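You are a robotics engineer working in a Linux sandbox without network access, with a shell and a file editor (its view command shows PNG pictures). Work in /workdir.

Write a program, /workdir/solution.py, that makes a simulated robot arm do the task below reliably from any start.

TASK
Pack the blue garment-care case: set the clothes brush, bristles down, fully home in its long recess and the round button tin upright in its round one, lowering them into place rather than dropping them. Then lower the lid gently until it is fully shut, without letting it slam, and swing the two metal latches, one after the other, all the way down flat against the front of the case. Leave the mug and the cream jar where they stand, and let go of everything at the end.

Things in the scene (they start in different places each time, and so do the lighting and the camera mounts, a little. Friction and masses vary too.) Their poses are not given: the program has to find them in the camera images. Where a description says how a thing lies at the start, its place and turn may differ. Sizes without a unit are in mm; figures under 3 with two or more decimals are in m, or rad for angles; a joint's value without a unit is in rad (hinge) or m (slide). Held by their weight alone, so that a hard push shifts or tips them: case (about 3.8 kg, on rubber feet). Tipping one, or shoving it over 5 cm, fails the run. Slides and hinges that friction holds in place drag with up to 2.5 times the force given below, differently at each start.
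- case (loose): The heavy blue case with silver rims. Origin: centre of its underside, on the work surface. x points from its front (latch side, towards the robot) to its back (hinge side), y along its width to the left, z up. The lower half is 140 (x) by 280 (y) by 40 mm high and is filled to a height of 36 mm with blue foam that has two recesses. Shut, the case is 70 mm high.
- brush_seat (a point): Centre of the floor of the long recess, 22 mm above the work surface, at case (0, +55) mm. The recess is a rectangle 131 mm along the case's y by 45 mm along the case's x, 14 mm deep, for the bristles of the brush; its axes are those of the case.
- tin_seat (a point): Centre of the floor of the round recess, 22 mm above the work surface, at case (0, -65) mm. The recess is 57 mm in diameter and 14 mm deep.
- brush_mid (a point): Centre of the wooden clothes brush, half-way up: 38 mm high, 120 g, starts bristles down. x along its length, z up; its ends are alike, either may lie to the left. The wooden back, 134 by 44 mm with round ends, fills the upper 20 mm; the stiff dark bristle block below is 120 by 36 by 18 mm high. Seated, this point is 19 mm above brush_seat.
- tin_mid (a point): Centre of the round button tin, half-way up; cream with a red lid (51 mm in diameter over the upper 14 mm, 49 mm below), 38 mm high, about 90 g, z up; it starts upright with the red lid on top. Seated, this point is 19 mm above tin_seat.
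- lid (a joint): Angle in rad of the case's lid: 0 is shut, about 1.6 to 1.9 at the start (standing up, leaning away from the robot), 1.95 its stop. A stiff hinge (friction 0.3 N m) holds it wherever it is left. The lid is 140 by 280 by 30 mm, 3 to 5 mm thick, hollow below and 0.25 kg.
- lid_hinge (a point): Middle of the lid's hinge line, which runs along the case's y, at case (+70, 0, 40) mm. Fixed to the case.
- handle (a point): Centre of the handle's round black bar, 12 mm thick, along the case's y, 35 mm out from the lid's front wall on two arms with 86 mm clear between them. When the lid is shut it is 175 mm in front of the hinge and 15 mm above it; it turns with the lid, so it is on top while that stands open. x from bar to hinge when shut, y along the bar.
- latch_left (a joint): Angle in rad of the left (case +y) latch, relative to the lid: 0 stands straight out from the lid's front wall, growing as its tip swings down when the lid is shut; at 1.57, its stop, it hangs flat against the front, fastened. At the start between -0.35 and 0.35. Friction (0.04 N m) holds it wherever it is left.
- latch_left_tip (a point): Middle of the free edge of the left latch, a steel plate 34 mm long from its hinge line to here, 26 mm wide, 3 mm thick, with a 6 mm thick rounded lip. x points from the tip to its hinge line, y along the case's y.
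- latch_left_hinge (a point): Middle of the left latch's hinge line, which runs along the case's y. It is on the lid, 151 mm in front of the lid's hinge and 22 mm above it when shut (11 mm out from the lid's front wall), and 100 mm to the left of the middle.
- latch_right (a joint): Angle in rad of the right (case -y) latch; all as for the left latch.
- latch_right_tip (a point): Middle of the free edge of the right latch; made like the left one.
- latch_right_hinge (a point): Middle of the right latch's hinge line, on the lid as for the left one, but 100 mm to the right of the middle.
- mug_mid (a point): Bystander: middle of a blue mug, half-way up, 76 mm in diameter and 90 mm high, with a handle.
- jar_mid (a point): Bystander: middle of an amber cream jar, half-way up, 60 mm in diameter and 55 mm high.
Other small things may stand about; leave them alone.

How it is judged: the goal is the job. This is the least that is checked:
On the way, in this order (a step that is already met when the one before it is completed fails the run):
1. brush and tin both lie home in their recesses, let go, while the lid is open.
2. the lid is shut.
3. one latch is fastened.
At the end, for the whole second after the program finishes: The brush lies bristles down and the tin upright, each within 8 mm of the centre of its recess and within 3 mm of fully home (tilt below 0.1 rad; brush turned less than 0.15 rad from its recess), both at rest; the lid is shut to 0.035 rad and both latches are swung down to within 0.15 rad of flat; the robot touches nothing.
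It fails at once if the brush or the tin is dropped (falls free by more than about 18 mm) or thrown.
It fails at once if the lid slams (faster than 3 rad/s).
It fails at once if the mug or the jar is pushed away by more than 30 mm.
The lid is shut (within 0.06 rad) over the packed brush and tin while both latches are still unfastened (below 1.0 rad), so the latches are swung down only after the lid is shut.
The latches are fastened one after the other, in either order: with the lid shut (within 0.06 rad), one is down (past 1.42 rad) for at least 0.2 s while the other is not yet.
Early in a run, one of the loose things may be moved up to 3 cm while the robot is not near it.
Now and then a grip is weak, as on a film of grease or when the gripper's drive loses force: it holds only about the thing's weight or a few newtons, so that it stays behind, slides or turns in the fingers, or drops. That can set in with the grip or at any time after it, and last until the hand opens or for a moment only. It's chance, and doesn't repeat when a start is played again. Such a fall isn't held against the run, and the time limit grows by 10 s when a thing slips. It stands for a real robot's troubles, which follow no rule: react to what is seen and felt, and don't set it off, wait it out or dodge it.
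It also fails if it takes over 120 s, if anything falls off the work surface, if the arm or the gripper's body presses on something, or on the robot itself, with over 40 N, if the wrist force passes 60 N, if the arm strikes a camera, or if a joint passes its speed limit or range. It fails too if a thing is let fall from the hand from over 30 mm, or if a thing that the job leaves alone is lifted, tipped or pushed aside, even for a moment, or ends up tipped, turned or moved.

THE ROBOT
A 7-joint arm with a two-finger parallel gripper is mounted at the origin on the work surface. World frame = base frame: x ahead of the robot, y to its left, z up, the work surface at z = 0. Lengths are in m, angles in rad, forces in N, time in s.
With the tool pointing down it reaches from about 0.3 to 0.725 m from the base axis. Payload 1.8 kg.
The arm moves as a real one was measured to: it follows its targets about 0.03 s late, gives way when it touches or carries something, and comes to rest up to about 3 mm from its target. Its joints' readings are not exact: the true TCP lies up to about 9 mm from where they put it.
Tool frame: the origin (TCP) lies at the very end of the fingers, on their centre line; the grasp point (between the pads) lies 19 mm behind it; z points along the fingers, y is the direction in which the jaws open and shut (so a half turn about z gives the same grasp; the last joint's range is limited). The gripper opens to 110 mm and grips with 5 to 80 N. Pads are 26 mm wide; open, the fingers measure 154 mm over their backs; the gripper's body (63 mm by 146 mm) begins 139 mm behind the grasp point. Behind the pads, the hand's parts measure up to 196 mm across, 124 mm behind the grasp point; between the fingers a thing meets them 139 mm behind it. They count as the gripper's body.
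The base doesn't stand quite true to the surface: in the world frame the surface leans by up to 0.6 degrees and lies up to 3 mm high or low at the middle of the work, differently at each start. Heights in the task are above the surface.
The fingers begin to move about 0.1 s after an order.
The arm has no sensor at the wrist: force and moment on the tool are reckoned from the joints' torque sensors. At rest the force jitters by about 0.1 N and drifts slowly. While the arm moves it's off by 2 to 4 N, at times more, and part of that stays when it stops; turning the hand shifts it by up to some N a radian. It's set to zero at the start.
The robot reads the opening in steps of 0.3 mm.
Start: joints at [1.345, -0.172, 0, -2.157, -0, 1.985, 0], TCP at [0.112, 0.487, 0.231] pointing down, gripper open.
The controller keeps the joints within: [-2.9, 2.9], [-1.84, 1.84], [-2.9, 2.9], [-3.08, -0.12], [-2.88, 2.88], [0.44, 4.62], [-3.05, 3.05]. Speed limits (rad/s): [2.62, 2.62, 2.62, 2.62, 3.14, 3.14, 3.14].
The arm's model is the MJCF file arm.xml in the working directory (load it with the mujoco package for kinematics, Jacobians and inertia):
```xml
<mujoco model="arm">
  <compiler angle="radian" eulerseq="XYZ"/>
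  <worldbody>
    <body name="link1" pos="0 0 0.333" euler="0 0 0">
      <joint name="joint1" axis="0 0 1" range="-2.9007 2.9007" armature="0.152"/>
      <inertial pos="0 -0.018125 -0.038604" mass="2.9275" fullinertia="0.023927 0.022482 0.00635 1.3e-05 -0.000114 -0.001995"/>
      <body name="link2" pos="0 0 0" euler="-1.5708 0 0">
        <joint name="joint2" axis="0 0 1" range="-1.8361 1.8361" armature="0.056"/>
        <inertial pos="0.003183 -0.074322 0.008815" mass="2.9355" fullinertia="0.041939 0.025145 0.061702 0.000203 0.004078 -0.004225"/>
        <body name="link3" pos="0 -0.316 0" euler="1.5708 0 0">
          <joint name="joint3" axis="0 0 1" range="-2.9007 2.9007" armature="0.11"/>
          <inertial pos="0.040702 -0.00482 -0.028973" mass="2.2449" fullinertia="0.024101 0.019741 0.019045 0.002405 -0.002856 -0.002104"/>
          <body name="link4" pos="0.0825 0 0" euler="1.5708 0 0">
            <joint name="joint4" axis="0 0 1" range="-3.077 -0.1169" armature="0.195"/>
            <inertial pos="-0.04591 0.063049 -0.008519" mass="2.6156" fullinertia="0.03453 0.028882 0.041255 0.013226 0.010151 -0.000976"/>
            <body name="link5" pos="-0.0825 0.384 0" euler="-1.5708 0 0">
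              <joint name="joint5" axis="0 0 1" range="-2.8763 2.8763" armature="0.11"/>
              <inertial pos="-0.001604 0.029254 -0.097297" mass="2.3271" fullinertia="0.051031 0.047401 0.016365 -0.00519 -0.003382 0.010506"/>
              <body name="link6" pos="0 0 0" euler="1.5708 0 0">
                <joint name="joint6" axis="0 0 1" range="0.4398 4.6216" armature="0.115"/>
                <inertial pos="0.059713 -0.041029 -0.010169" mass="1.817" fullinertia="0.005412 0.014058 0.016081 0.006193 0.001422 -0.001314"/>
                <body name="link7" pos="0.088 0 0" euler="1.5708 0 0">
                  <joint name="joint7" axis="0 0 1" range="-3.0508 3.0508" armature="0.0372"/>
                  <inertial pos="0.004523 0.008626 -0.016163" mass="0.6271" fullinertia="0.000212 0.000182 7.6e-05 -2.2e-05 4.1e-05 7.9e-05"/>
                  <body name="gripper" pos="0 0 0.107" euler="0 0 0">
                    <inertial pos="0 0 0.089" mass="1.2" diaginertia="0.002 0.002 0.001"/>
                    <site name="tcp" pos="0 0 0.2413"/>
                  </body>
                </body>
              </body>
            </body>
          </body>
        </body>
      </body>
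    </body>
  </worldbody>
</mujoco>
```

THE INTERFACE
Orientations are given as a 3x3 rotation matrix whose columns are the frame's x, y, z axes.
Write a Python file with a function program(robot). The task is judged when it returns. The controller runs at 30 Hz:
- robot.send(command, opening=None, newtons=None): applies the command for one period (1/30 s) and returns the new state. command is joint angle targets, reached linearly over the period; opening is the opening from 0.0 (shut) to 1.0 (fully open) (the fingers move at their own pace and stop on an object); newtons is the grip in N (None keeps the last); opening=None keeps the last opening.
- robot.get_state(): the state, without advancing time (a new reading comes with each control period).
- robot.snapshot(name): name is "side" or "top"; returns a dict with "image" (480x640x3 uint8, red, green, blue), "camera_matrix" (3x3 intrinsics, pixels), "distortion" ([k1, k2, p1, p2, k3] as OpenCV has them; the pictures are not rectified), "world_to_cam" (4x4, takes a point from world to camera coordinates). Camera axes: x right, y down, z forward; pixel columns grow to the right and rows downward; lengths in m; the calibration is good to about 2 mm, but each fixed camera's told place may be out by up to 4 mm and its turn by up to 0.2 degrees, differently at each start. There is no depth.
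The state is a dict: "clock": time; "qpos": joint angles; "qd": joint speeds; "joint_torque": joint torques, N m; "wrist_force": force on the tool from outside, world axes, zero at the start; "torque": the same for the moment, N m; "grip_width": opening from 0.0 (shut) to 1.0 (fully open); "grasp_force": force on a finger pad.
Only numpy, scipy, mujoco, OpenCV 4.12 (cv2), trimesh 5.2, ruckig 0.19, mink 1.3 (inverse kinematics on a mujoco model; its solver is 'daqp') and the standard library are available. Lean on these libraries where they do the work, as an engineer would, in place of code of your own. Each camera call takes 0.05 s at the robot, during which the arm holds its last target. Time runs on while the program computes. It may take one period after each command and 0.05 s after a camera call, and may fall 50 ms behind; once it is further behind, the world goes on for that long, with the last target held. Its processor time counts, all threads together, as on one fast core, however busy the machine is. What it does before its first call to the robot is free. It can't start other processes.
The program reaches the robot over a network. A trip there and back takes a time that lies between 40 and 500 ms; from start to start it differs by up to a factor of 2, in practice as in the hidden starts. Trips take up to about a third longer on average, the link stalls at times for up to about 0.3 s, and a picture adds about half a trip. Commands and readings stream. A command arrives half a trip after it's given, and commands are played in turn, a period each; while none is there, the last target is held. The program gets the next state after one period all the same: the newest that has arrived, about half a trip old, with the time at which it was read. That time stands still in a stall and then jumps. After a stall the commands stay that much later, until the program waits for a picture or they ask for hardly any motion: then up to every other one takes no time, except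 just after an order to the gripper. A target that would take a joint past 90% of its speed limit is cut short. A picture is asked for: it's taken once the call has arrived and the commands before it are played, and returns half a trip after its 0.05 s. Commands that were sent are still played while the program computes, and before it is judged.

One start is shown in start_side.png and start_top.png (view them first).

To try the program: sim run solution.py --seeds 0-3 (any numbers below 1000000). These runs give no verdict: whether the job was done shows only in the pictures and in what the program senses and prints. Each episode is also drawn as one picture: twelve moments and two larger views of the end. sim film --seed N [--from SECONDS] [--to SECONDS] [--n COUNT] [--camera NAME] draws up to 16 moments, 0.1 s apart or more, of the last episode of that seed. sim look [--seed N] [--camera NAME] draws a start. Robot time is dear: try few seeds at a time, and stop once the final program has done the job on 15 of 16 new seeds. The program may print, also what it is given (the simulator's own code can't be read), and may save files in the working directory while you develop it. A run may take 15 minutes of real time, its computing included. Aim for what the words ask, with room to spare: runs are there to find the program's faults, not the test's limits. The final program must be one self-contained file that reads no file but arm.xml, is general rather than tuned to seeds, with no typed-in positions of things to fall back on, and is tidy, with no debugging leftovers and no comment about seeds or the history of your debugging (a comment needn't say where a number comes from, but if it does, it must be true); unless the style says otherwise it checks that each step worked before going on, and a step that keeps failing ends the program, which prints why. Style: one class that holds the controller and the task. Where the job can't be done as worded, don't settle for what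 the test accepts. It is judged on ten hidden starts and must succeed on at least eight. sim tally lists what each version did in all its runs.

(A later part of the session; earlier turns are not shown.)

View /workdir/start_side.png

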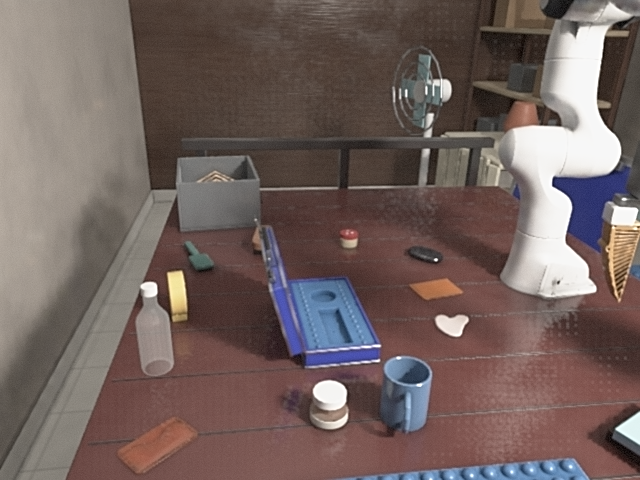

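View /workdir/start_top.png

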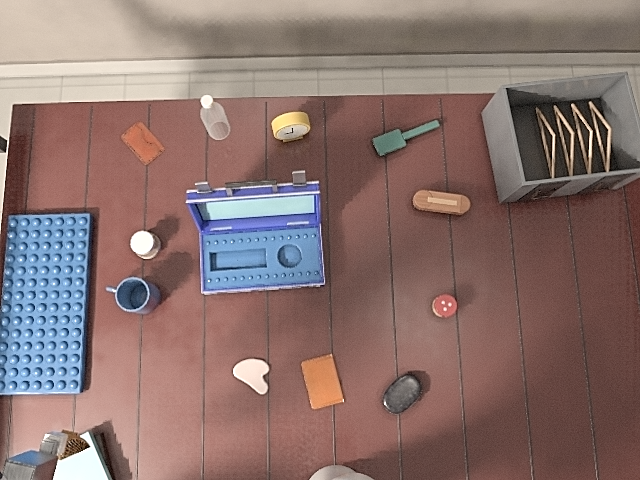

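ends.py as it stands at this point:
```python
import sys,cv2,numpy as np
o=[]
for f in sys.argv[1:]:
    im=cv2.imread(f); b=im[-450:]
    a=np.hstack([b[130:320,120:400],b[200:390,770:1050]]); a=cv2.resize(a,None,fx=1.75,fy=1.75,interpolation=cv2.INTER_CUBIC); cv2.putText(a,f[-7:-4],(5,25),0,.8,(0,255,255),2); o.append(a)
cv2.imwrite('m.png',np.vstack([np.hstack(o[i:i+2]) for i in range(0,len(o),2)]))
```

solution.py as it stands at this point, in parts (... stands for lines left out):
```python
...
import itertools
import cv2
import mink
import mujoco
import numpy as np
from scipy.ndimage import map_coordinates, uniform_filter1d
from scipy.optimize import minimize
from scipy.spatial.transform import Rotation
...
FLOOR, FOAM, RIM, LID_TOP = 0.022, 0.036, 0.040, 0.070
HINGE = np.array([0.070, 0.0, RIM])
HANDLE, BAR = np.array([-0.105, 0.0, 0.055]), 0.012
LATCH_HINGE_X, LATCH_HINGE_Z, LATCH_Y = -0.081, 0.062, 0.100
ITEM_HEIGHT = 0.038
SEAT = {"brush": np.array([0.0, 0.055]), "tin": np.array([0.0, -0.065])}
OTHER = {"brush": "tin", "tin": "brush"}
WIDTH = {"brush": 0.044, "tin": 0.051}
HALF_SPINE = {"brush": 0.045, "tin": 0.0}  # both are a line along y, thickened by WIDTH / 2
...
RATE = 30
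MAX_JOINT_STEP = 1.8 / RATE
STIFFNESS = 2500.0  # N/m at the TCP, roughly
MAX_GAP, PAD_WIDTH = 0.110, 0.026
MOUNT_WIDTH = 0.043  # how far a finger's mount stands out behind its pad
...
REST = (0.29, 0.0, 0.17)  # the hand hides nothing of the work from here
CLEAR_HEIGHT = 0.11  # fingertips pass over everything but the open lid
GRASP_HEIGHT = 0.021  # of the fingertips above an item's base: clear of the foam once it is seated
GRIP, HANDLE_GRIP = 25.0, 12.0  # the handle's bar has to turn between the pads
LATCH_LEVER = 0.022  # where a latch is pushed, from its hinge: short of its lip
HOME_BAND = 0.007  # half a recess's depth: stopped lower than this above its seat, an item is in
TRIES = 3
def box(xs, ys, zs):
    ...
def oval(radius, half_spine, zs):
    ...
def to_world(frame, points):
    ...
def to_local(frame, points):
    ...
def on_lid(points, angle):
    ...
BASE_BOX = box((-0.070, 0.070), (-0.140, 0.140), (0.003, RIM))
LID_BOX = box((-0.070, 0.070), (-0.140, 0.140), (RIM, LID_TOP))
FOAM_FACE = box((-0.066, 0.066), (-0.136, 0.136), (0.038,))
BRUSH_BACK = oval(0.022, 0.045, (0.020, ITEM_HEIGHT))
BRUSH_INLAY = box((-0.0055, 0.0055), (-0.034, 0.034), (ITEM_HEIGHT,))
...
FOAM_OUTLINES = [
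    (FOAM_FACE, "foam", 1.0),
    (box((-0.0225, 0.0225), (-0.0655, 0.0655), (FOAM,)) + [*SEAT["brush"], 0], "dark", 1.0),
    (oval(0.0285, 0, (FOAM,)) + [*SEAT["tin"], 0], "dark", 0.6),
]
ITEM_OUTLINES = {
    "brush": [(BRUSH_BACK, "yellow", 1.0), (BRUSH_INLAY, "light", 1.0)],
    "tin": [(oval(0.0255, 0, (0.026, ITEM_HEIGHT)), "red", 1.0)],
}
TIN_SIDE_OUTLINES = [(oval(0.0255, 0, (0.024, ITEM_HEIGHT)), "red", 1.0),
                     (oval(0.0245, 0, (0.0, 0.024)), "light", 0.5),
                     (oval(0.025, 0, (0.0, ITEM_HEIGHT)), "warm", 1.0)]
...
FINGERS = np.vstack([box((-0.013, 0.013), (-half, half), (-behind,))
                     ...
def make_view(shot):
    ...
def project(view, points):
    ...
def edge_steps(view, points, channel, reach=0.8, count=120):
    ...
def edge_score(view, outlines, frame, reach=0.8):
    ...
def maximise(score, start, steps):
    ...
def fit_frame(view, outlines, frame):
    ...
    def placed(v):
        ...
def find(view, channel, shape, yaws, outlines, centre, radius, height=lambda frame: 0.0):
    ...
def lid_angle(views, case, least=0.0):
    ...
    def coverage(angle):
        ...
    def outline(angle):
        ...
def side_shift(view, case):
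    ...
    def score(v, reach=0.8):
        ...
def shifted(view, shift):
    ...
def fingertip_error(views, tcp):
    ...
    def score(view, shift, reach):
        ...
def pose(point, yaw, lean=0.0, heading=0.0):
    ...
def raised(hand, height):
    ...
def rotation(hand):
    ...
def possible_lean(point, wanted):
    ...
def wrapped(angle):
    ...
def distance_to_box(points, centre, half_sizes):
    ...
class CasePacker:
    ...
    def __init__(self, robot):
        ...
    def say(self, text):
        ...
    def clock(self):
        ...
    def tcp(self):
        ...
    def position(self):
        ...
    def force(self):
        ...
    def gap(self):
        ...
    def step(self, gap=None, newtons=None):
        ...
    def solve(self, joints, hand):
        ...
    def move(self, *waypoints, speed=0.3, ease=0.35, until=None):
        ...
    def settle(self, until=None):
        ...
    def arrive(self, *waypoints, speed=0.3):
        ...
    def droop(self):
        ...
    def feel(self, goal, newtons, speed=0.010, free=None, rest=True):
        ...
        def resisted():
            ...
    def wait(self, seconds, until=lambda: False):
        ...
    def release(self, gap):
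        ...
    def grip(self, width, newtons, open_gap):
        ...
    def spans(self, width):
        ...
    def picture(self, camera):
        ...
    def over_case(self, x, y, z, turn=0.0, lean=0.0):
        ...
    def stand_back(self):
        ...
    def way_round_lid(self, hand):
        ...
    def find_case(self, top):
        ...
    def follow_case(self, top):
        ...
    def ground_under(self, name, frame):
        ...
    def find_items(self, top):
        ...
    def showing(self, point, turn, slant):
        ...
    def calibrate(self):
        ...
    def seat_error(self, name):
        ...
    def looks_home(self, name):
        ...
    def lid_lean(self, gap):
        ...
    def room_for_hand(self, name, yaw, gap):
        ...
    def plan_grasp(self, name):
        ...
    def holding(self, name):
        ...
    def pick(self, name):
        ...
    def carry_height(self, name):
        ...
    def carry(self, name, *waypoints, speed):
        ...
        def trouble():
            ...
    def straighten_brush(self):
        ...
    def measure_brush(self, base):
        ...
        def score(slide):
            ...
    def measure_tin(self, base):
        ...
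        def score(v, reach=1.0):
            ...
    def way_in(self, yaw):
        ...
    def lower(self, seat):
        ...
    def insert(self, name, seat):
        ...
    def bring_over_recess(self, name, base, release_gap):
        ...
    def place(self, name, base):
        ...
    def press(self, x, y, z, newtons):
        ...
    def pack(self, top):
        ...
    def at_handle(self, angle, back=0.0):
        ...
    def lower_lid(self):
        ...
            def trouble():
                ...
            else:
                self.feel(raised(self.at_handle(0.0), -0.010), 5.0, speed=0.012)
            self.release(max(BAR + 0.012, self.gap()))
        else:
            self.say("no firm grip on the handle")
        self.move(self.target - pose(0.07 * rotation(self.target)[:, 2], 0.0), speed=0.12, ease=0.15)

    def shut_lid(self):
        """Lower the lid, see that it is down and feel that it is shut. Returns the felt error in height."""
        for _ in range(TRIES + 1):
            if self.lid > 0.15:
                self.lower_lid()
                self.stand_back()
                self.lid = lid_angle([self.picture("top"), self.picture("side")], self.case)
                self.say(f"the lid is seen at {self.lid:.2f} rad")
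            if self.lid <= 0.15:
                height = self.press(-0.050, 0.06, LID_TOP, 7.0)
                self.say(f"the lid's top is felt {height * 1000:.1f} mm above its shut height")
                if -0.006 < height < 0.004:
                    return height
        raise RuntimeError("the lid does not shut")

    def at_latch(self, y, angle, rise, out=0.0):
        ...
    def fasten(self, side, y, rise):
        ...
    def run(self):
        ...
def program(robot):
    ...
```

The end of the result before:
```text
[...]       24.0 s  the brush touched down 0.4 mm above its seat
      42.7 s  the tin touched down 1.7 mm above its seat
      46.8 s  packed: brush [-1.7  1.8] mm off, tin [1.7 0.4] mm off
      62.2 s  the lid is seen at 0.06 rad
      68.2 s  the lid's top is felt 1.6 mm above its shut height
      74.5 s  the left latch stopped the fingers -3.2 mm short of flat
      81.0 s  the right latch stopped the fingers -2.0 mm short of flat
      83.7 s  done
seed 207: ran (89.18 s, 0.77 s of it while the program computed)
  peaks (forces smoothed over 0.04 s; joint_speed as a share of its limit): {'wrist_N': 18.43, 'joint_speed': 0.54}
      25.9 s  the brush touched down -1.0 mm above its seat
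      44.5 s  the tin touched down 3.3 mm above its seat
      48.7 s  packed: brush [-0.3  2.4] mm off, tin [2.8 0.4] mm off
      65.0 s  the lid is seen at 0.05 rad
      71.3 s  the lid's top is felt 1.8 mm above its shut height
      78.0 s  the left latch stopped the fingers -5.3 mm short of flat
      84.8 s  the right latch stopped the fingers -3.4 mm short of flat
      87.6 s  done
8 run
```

```bash
cd /workdir; sim run solution.py --seeds 208-215 | grep -v -e "fingertips" -e printed -e drawn; python ends.py $(ls pics/film_*_20?.png pics/film_*_21?.png | sort -t_ -k3); sim tally solution.py
```

View /workdir/m.png

```text
seed 208: ran (85.55 s, 0.86 s of it while the program computed)
  peaks (forces smoothed over 0.04 s; joint_speed as a share of its limit): {'wrist_N': 17.74, 'joint_speed': 0.54}
      24.7 s  the brush touched down 1.2 mm above its seat
      42.8 s  the tin touched down 1.6 mm above its seat
      46.9 s  packed: brush [-0.6  0.1] mm off, tin [ 0.5 -0.8] mm off
      62.3 s  the lid is seen at 0.07 rad
      68.2 s  the lid's top is felt 2.9 mm above its shut height
      74.5 s  the left latch stopped the fingers -3.2 mm short of flat
      81.4 s  the right latch stopped the fingers -2.8 mm short of flat
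      84.0 s  done
seed 209: ran (85.68 s, 0.82 s of it while the program computed)
  peaks (forces smoothed over 0.04 s; joint_speed as a share of its limit): {'wrist_N': 15.96, 'joint_speed': 0.56}
      25.2 s  the brush touched down -1.0 mm above its seat
      43.8 s  the tin touched down -0.3 mm above its seat
      48.2 s  packed: brush [-0.5 -1.6] mm off, tin [ 1.8 -0.5] mm off
      64.5 s  the lid is seen at 0.06 rad
      70.6 s  the lid's top is felt 4.7 mm above its shut height
      75.0 s  the lid's top is felt 4.7 mm above its shut height
      79.5 s  the lid's top is felt 4.7 mm above its shut height
      84.0 s  the lid's top is felt 4.7 mm above its shut height
      84.0 s  stopped: the lid does not shut
seed 210: ran (86.92 s, 0.62 s of it while the program computed)
  peaks (forces smoothed over 0.04 s; joint_speed as a share of its limit): {'wrist_N': 17.45, 'joint_speed': 0.55}
      25.3 s  the brush touched down -3.4 mm above its seat
      43.9 s  the tin touched down -1.1 mm above its seat
      47.9 s  packed: brush [-0.2  0.9] mm off, tin [2.4 1.3] mm off
      63.4 s  the lid is seen at 0.04 rad
      69.7 s  the lid's top is felt -0.3 mm above its shut height
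      75.8 s  the left latch stopped the fingers -3.2 mm short of flat
      82.8 s  the right latch stopped the fingers -2.8 mm short of flat
      85.4 s  done
seed 211: ran (82.76 s, 0.67 s of it while the program computed)
  peaks (forces smoothed over 0.04 s; joint_speed as a share of its limit): {'wrist_N': 15.58, 'joint_speed': 0.57}
      22.5 s  the brush touched down 1.9 mm above its seat
      41.0 s  the tin touched down -0.4 mm above its seat
      45.0 s  packed: brush [-0.6  0.9] mm off, tin [0.9 0.6] mm off
      60.1 s  the lid is seen at 0.04 rad
      66.1 s  the lid's top is felt -0.8 mm above its shut height
      72.1 s  the left latch stopped the fingers -3.4 mm short of flat
      78.7 s  the right latch stopped the fingers -3.0 mm short of flat
      81.2 s  done
seed 212: ran (88.16 s, 0.81 s of it while the program computed)
  peaks (forces smoothed over 0.04 s; joint_speed as a share of its limit): {'wrist_N': 16.31, 'joint_speed': 0.6}
      25.3 s  the brush touched down 0.7 mm above its seat
      44.4 s  the tin touched down 0.1 mm above its seat
      48.5 s  packed: brush [-0.3  0.9] mm off, tin [ 2.  -1.8] mm off
      64.8 s  the lid is seen at 0.04 rad
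      70.8 s  the lid's top is felt 0.6 mm above its shut height
      77.2 s  the left latch stopped the fingers -4.5 mm short of flat
      83.9 s  the right latch stopped the fingers -3.8 mm short of flat
      86.6 s  done
seed 213: ran (87.13 s, 0.68 s of it while the program computed)
  peaks (forces smoothed over 0.04 s; joint_speed as a share of its limit): {'wrist_N': 19.05, 'joint_speed': 0.56}
      24.2 s  the brush touched down 1.4 mm above its seat
      44.1 s  the tin touched down -1.9 mm above its seat
      48.2 s  packed: brush [-0.1  1.9] mm off, tin [2.5 0.9] mm off
      63.9 s  the lid is seen at 0.05 rad
      70.3 s  the lid's top is felt 1.3 mm above its shut height
      76.3 s  the left latch stopped the fingers -2.5 mm short of flat
      82.9 s  the right latch stopped the fingers -1.6 mm short of flat
      85.6 s  done
seed 214: ran (88.35 s, 0.78 s of it while the program computed)
  peaks (forces smoothed over 0.04 s; joint_speed as a share of its limit): {'wrist_N': 18.06, 'joint_speed': 0.56}
      25.9 s  the brush touched down 1.1 mm above its seat
      44.7 s  the tin touched down 2.6 mm above its seat
      48.7 s  packed: brush [-1.9  1.5] mm off, tin [-3.   1.2] mm off
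      64.8 s  the lid is seen at 0.05 rad
      71.0 s  the lid's top is felt 1.7 mm above its shut height
      77.3 s  the left latch stopped the fingers -4.5 mm short of flat
      84.2 s  the right latch stopped the fingers -3.6 mm short of flat
      86.7 s  done
seed 215: ran (91.13 s, 0.73 s of it while the program computed)
  peaks (forces smoothed over 0.04 s; joint_speed as a share of its limit): {'wrist_N': 17.77, 'joint_speed': 0.57}
      26.5 s  the brush touched down -2.3 mm above its seat
      47.2 s  the tin touched down -1.6 mm above its seat
      51.5 s  packed: brush [-1.1  1.8] mm off, tin [ 0.9 -0.2] mm off
      67.7 s  the lid is seen at 0.04 rad
      73.6 s  the lid's top is felt 2.2 mm above its shut height
      80.0 s  the left latch stopped the fingers -3.7 mm short of flat
      86.8 s  the right latch stopped the fingers -2.5 mm short of flat
      89.5 s  done
8 run
versions 1-6: 24 runs
version 7, dbgC.py: 1 runs, on seeds 9; peak wrist force 13 N, highest fall 0 mm, largest shift of a thing to be left alone 0 mm
version 8, dbgB.py: 1 runs, on seeds 8; peak wrist force 11 N, highest fall 4 mm, largest shift of a thing to be left alone 0 mm
version 9, dbgA.py: 1 runs, on seeds 7; peak wrist force 11 N, highest fall 0 mm, largest shift of a thing to be left alone 0 mm
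version 10, dbgB.py: 1 runs, on seeds 12; peak wrist force 56 N, highest fall 2 mm, largest shift of a thing to be left alone 0 mm
version 11, dbgA.py: 1 runs, on seeds 11; peak wrist force 18 N, highest fall 0 mm, largest shift of a thing to be left alone 0 mm
version 12, dbgD.py: 1 runs, on seeds 14; peak wrist force 20 N, highest fall 2 mm, largest shift of a thing to be left alone 0 mm
version 13, dbgC.py: 1 runs, on seeds 13; peak wrist force 15 N, highest fall 11 mm, largest shift of a thing to be left alone 0 mm
version 14, dbgC.py: 1 runs, on seeds 13; peak wrist force 12 N, highest fall 6 mm, largest shift of a thing to be left alone 0 mm
version 15, dbgB.py: 1 runs, on seeds 12; peak wrist force 10 N, highest fall 6 mm, largest shift of a thing to be left alone 0 mm
version 16, dbgD.py: 1 runs, on seeds 15; peak wrist force 15 N, highest fall 5 mm, largest shift of a thing to be left alone 0 mm
version 17, solution.py: 8 runs, on seeds 100-107; peak wrist force 19 N, highest fall 0 mm, largest shift of a thing to be left alone 0 mm
version 18, solution.py as it stands: 16 runs, on seeds 200-215; peak wrist force 20 N, highest fall 0 mm, largest shift of a thing to be left alone 0 mm
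```

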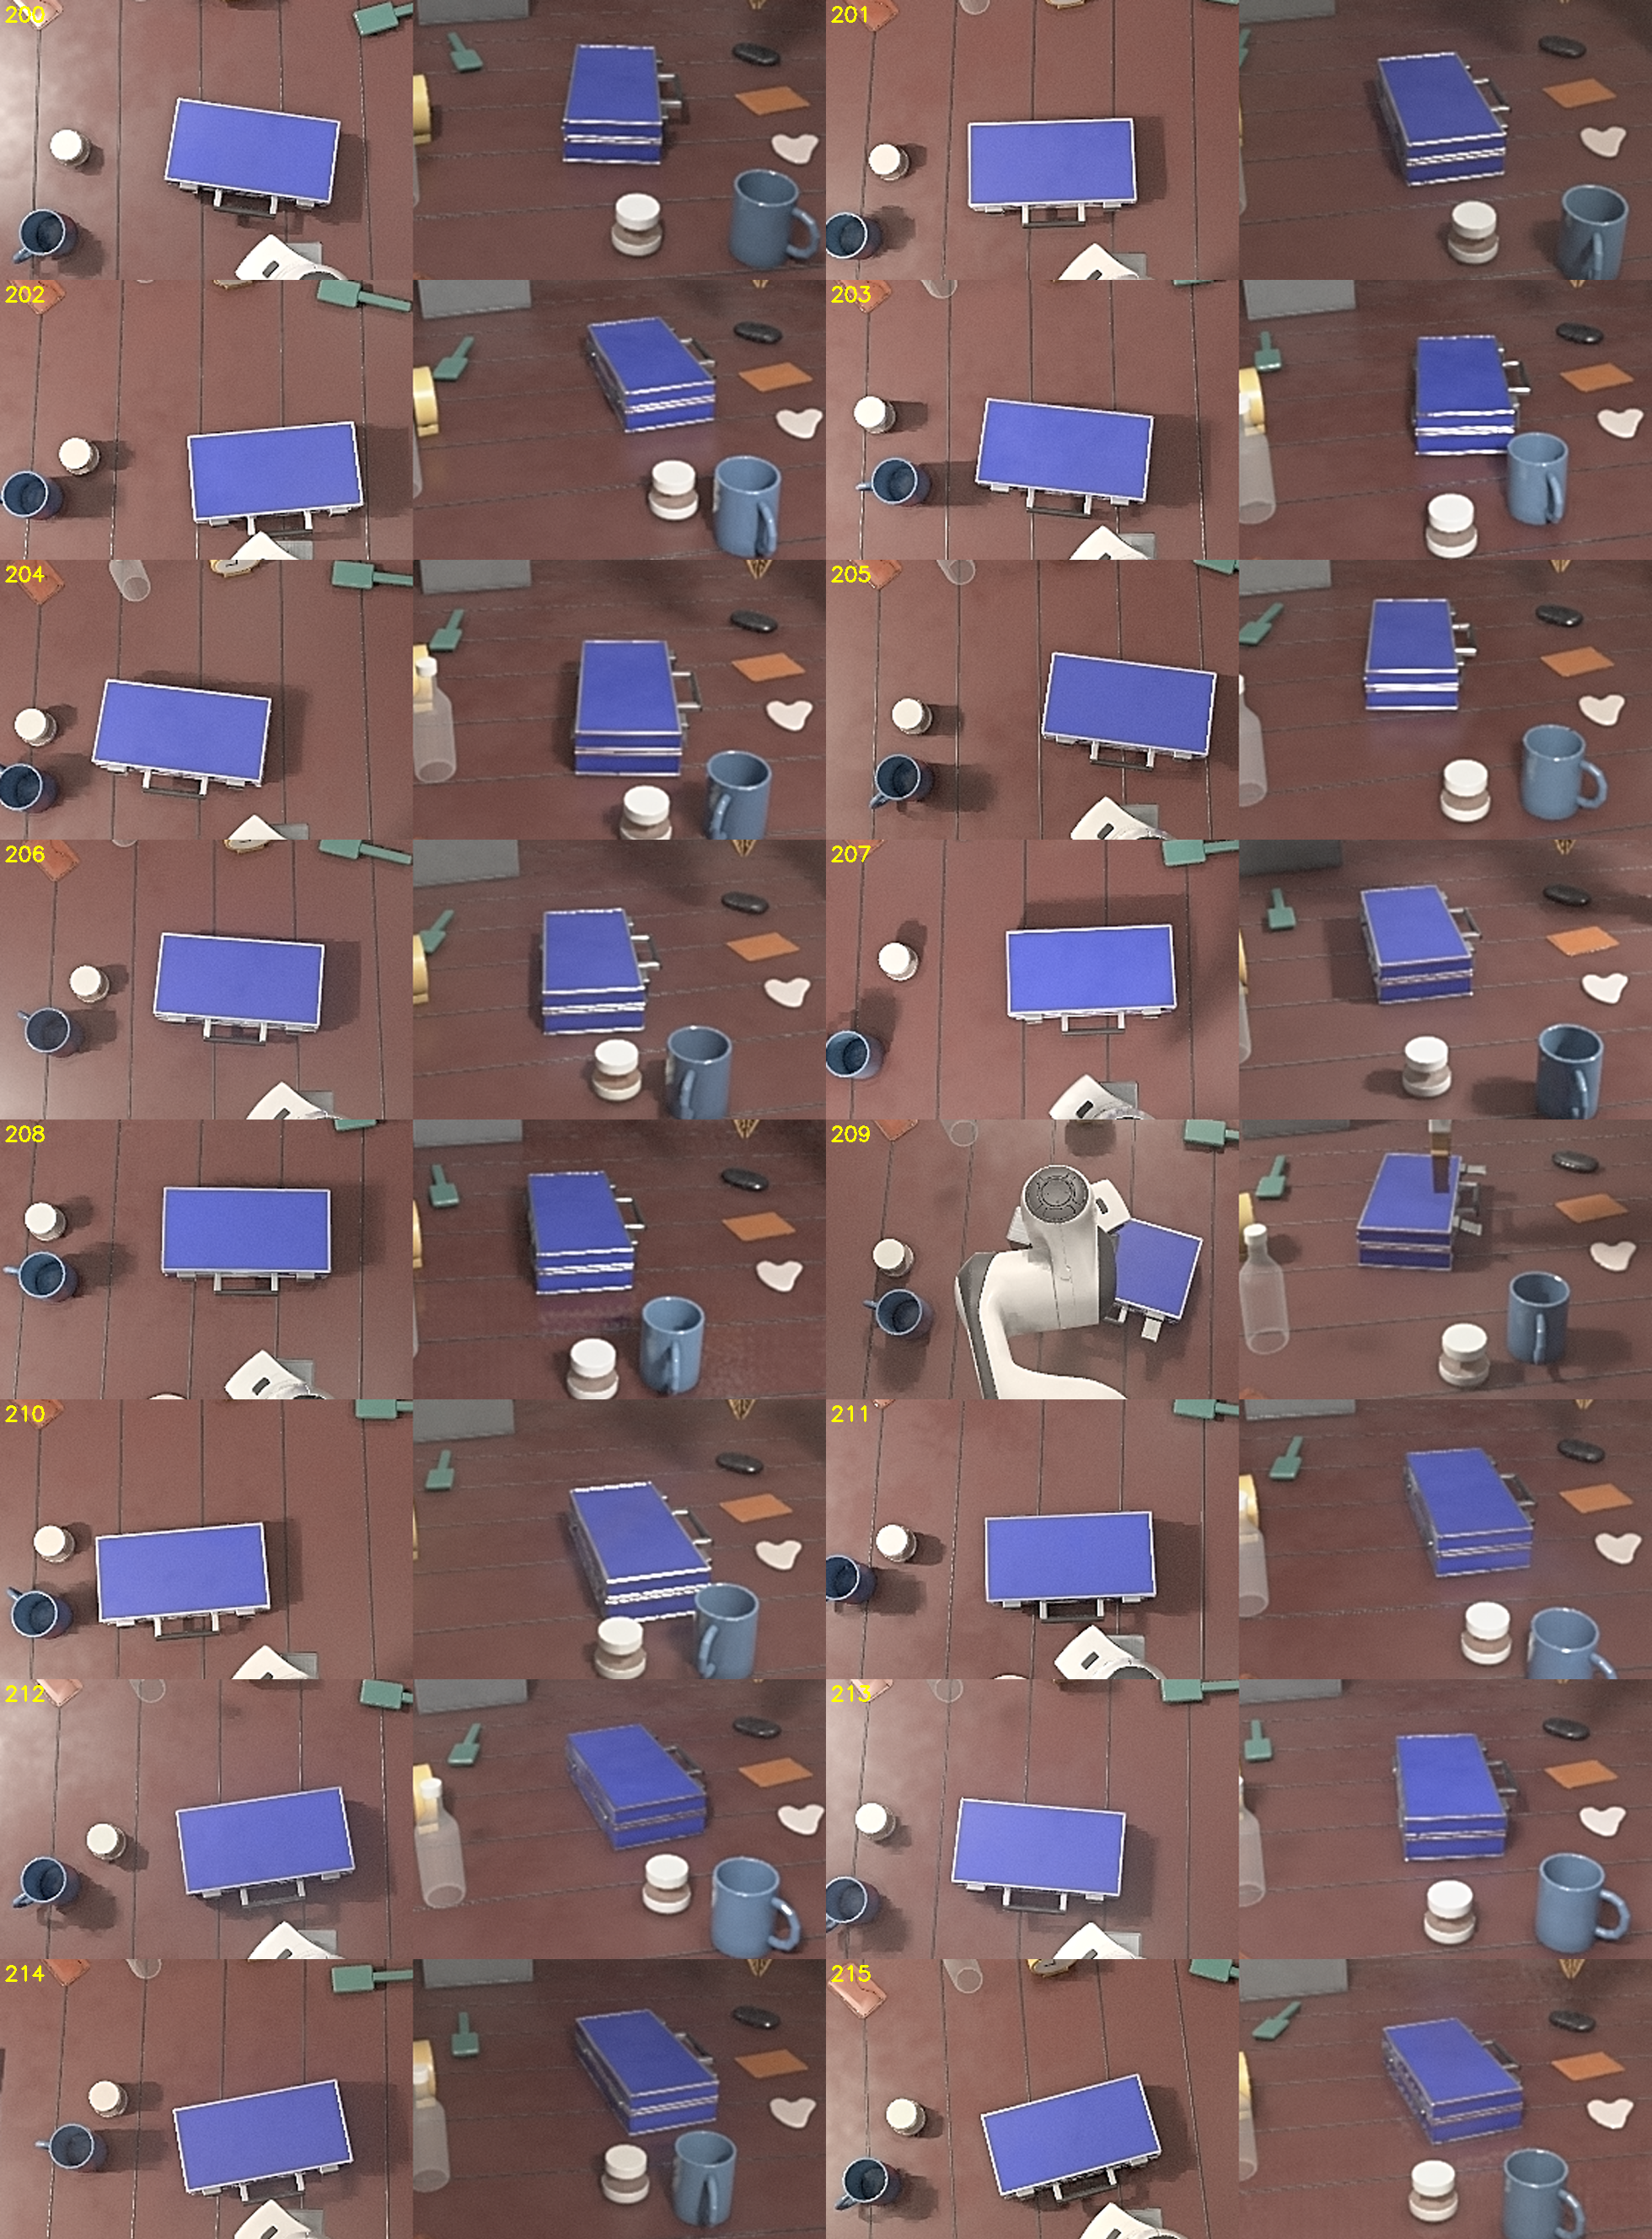

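```bash
cd /workdir; cp solution.py v18.py; python - <<'E'
s=open('solution.py').read()
a='''                if -0.006 < height < 0.004:
                    return height
'''
assert s.count(a)==1
s=s.replace(a,'''                if -0.006 < height < 0.004 or self.lid_is_level(height):
                    return height
''')
a='    def shut_lid(self):'
s=s.replace(a,'''    def lid_is_level(self, front_height):
        """Feel the lid near its hinge too: unlike its height, its slope does not depend on the cameras."""
        slope = (front_height - self.press(0.050, 0.06, LID_TOP, 7.0)) / 0.100
        self.say(f"the lid's top slopes by {slope:.3f} rad")
        return abs(slope) < 0.025

'''+a)
open('solution.py','w').write(s)
E
diff v18.py solution.py; sim run solution.py --seeds 209; sim tally solution.py | tail -2; cp $(ls -t pics/film_*_209.png | head -1) m.png
```

View /workdir/m.png

```text
795a796,801
>     def lid_is_level(self, front_height):
>         """Feel the lid near its hinge too: unlike its height, its slope does not depend on the cameras."""
>         slope = (front_height - self.press(0.050, 0.06, LID_TOP, 7.0)) / 0.100
>         self.say(f"the lid's top slopes by {slope:.3f} rad")
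>         return abs(slope) < 0.025
> 
807c813
<                 if -0.006 < height < 0.004:
---
>                 if -0.006 < height < 0.004 or self.lid_is_level(height):
seed 209: ran (93.02 s, 0.65 s of it while the program computed)
  peaks (forces smoothed over 0.04 s; joint_speed as a share of its limit): {'wrist_N': 18.43, 'joint_speed': 0.56}
  printed:
       8.6 s  the fingertips are [-2.6 -0.9 -1.5] mm from their reading
      25.2 s  the brush touched down -1.0 mm above its seat
      43.8 s  the tin touched down -0.3 mm above its seat
      48.3 s  packed: brush [-0.5 -2.3] mm off, tin [ 1.9 -0.5] mm off
      64.5 s  the lid is seen at 0.06 rad
      70.6 s  the lid's top is felt 4.7 mm above its shut height
      75.3 s  the lid's top slopes by -0.005 rad
      81.9 s  the left latch stopped the fingers -2.4 mm short of flat
      88.6 s  the right latch stopped the fingers -1.6 mm short of flat
      91.5 s  done
seed 209 drawn, picture: /workdir/pics/film_59_209.png
1 run
version 18, solution.py: 16 runs, on seeds 200-215; peak wrist force 20 N, highest fall 0 mm, largest shift of a thing to be left alone 0 mm
version 19, solution.py as it stands: 1 runs, on seeds 209; peak wrist force 18 N, highest fall 0 mm, largest shift of a thing to be left alone 0 mm
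```

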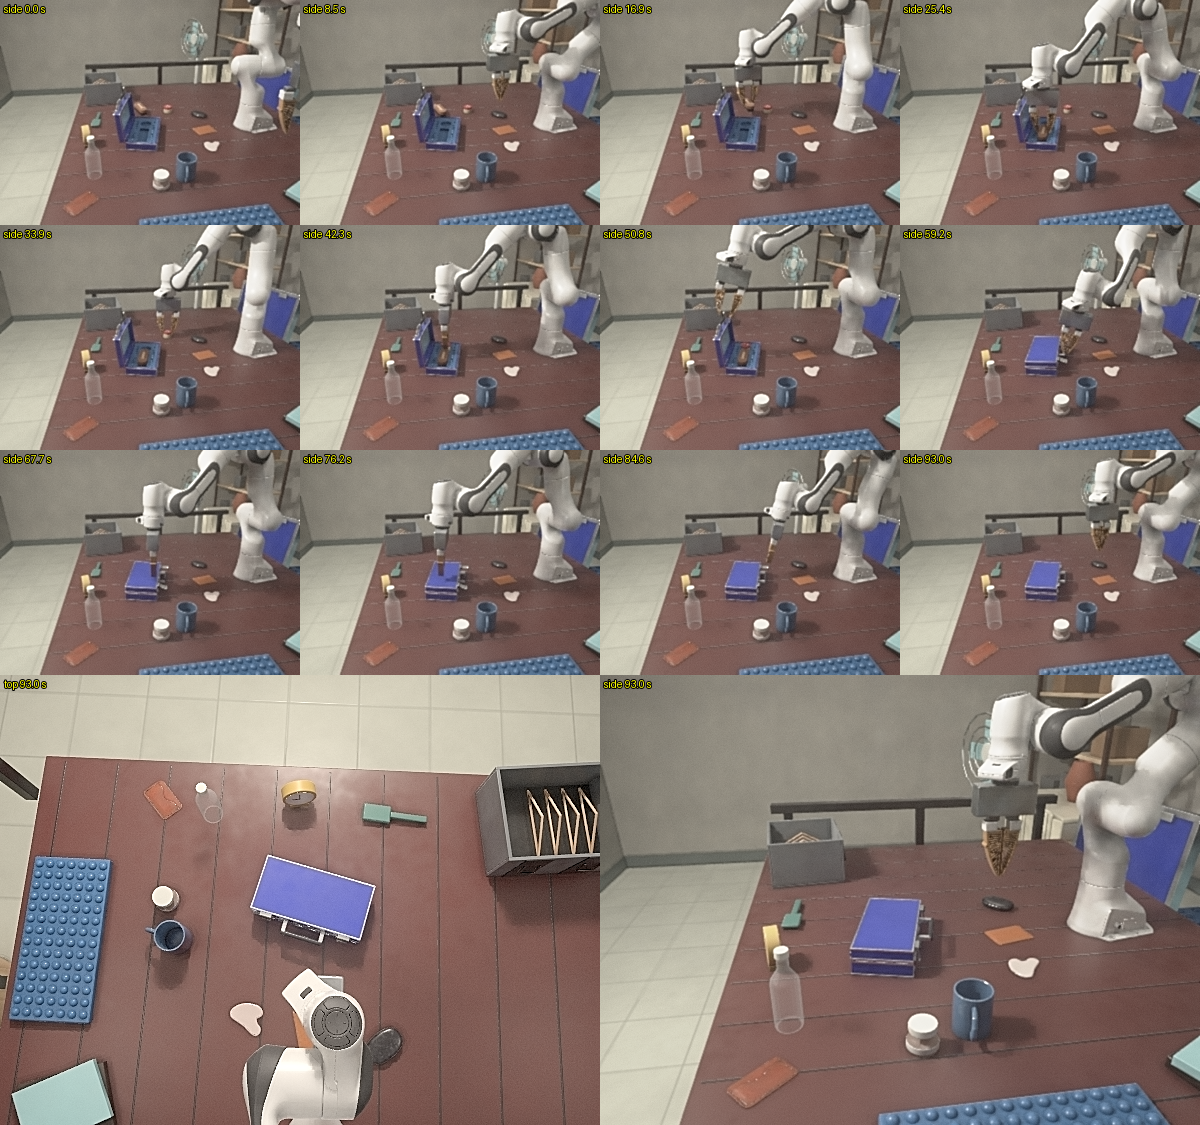

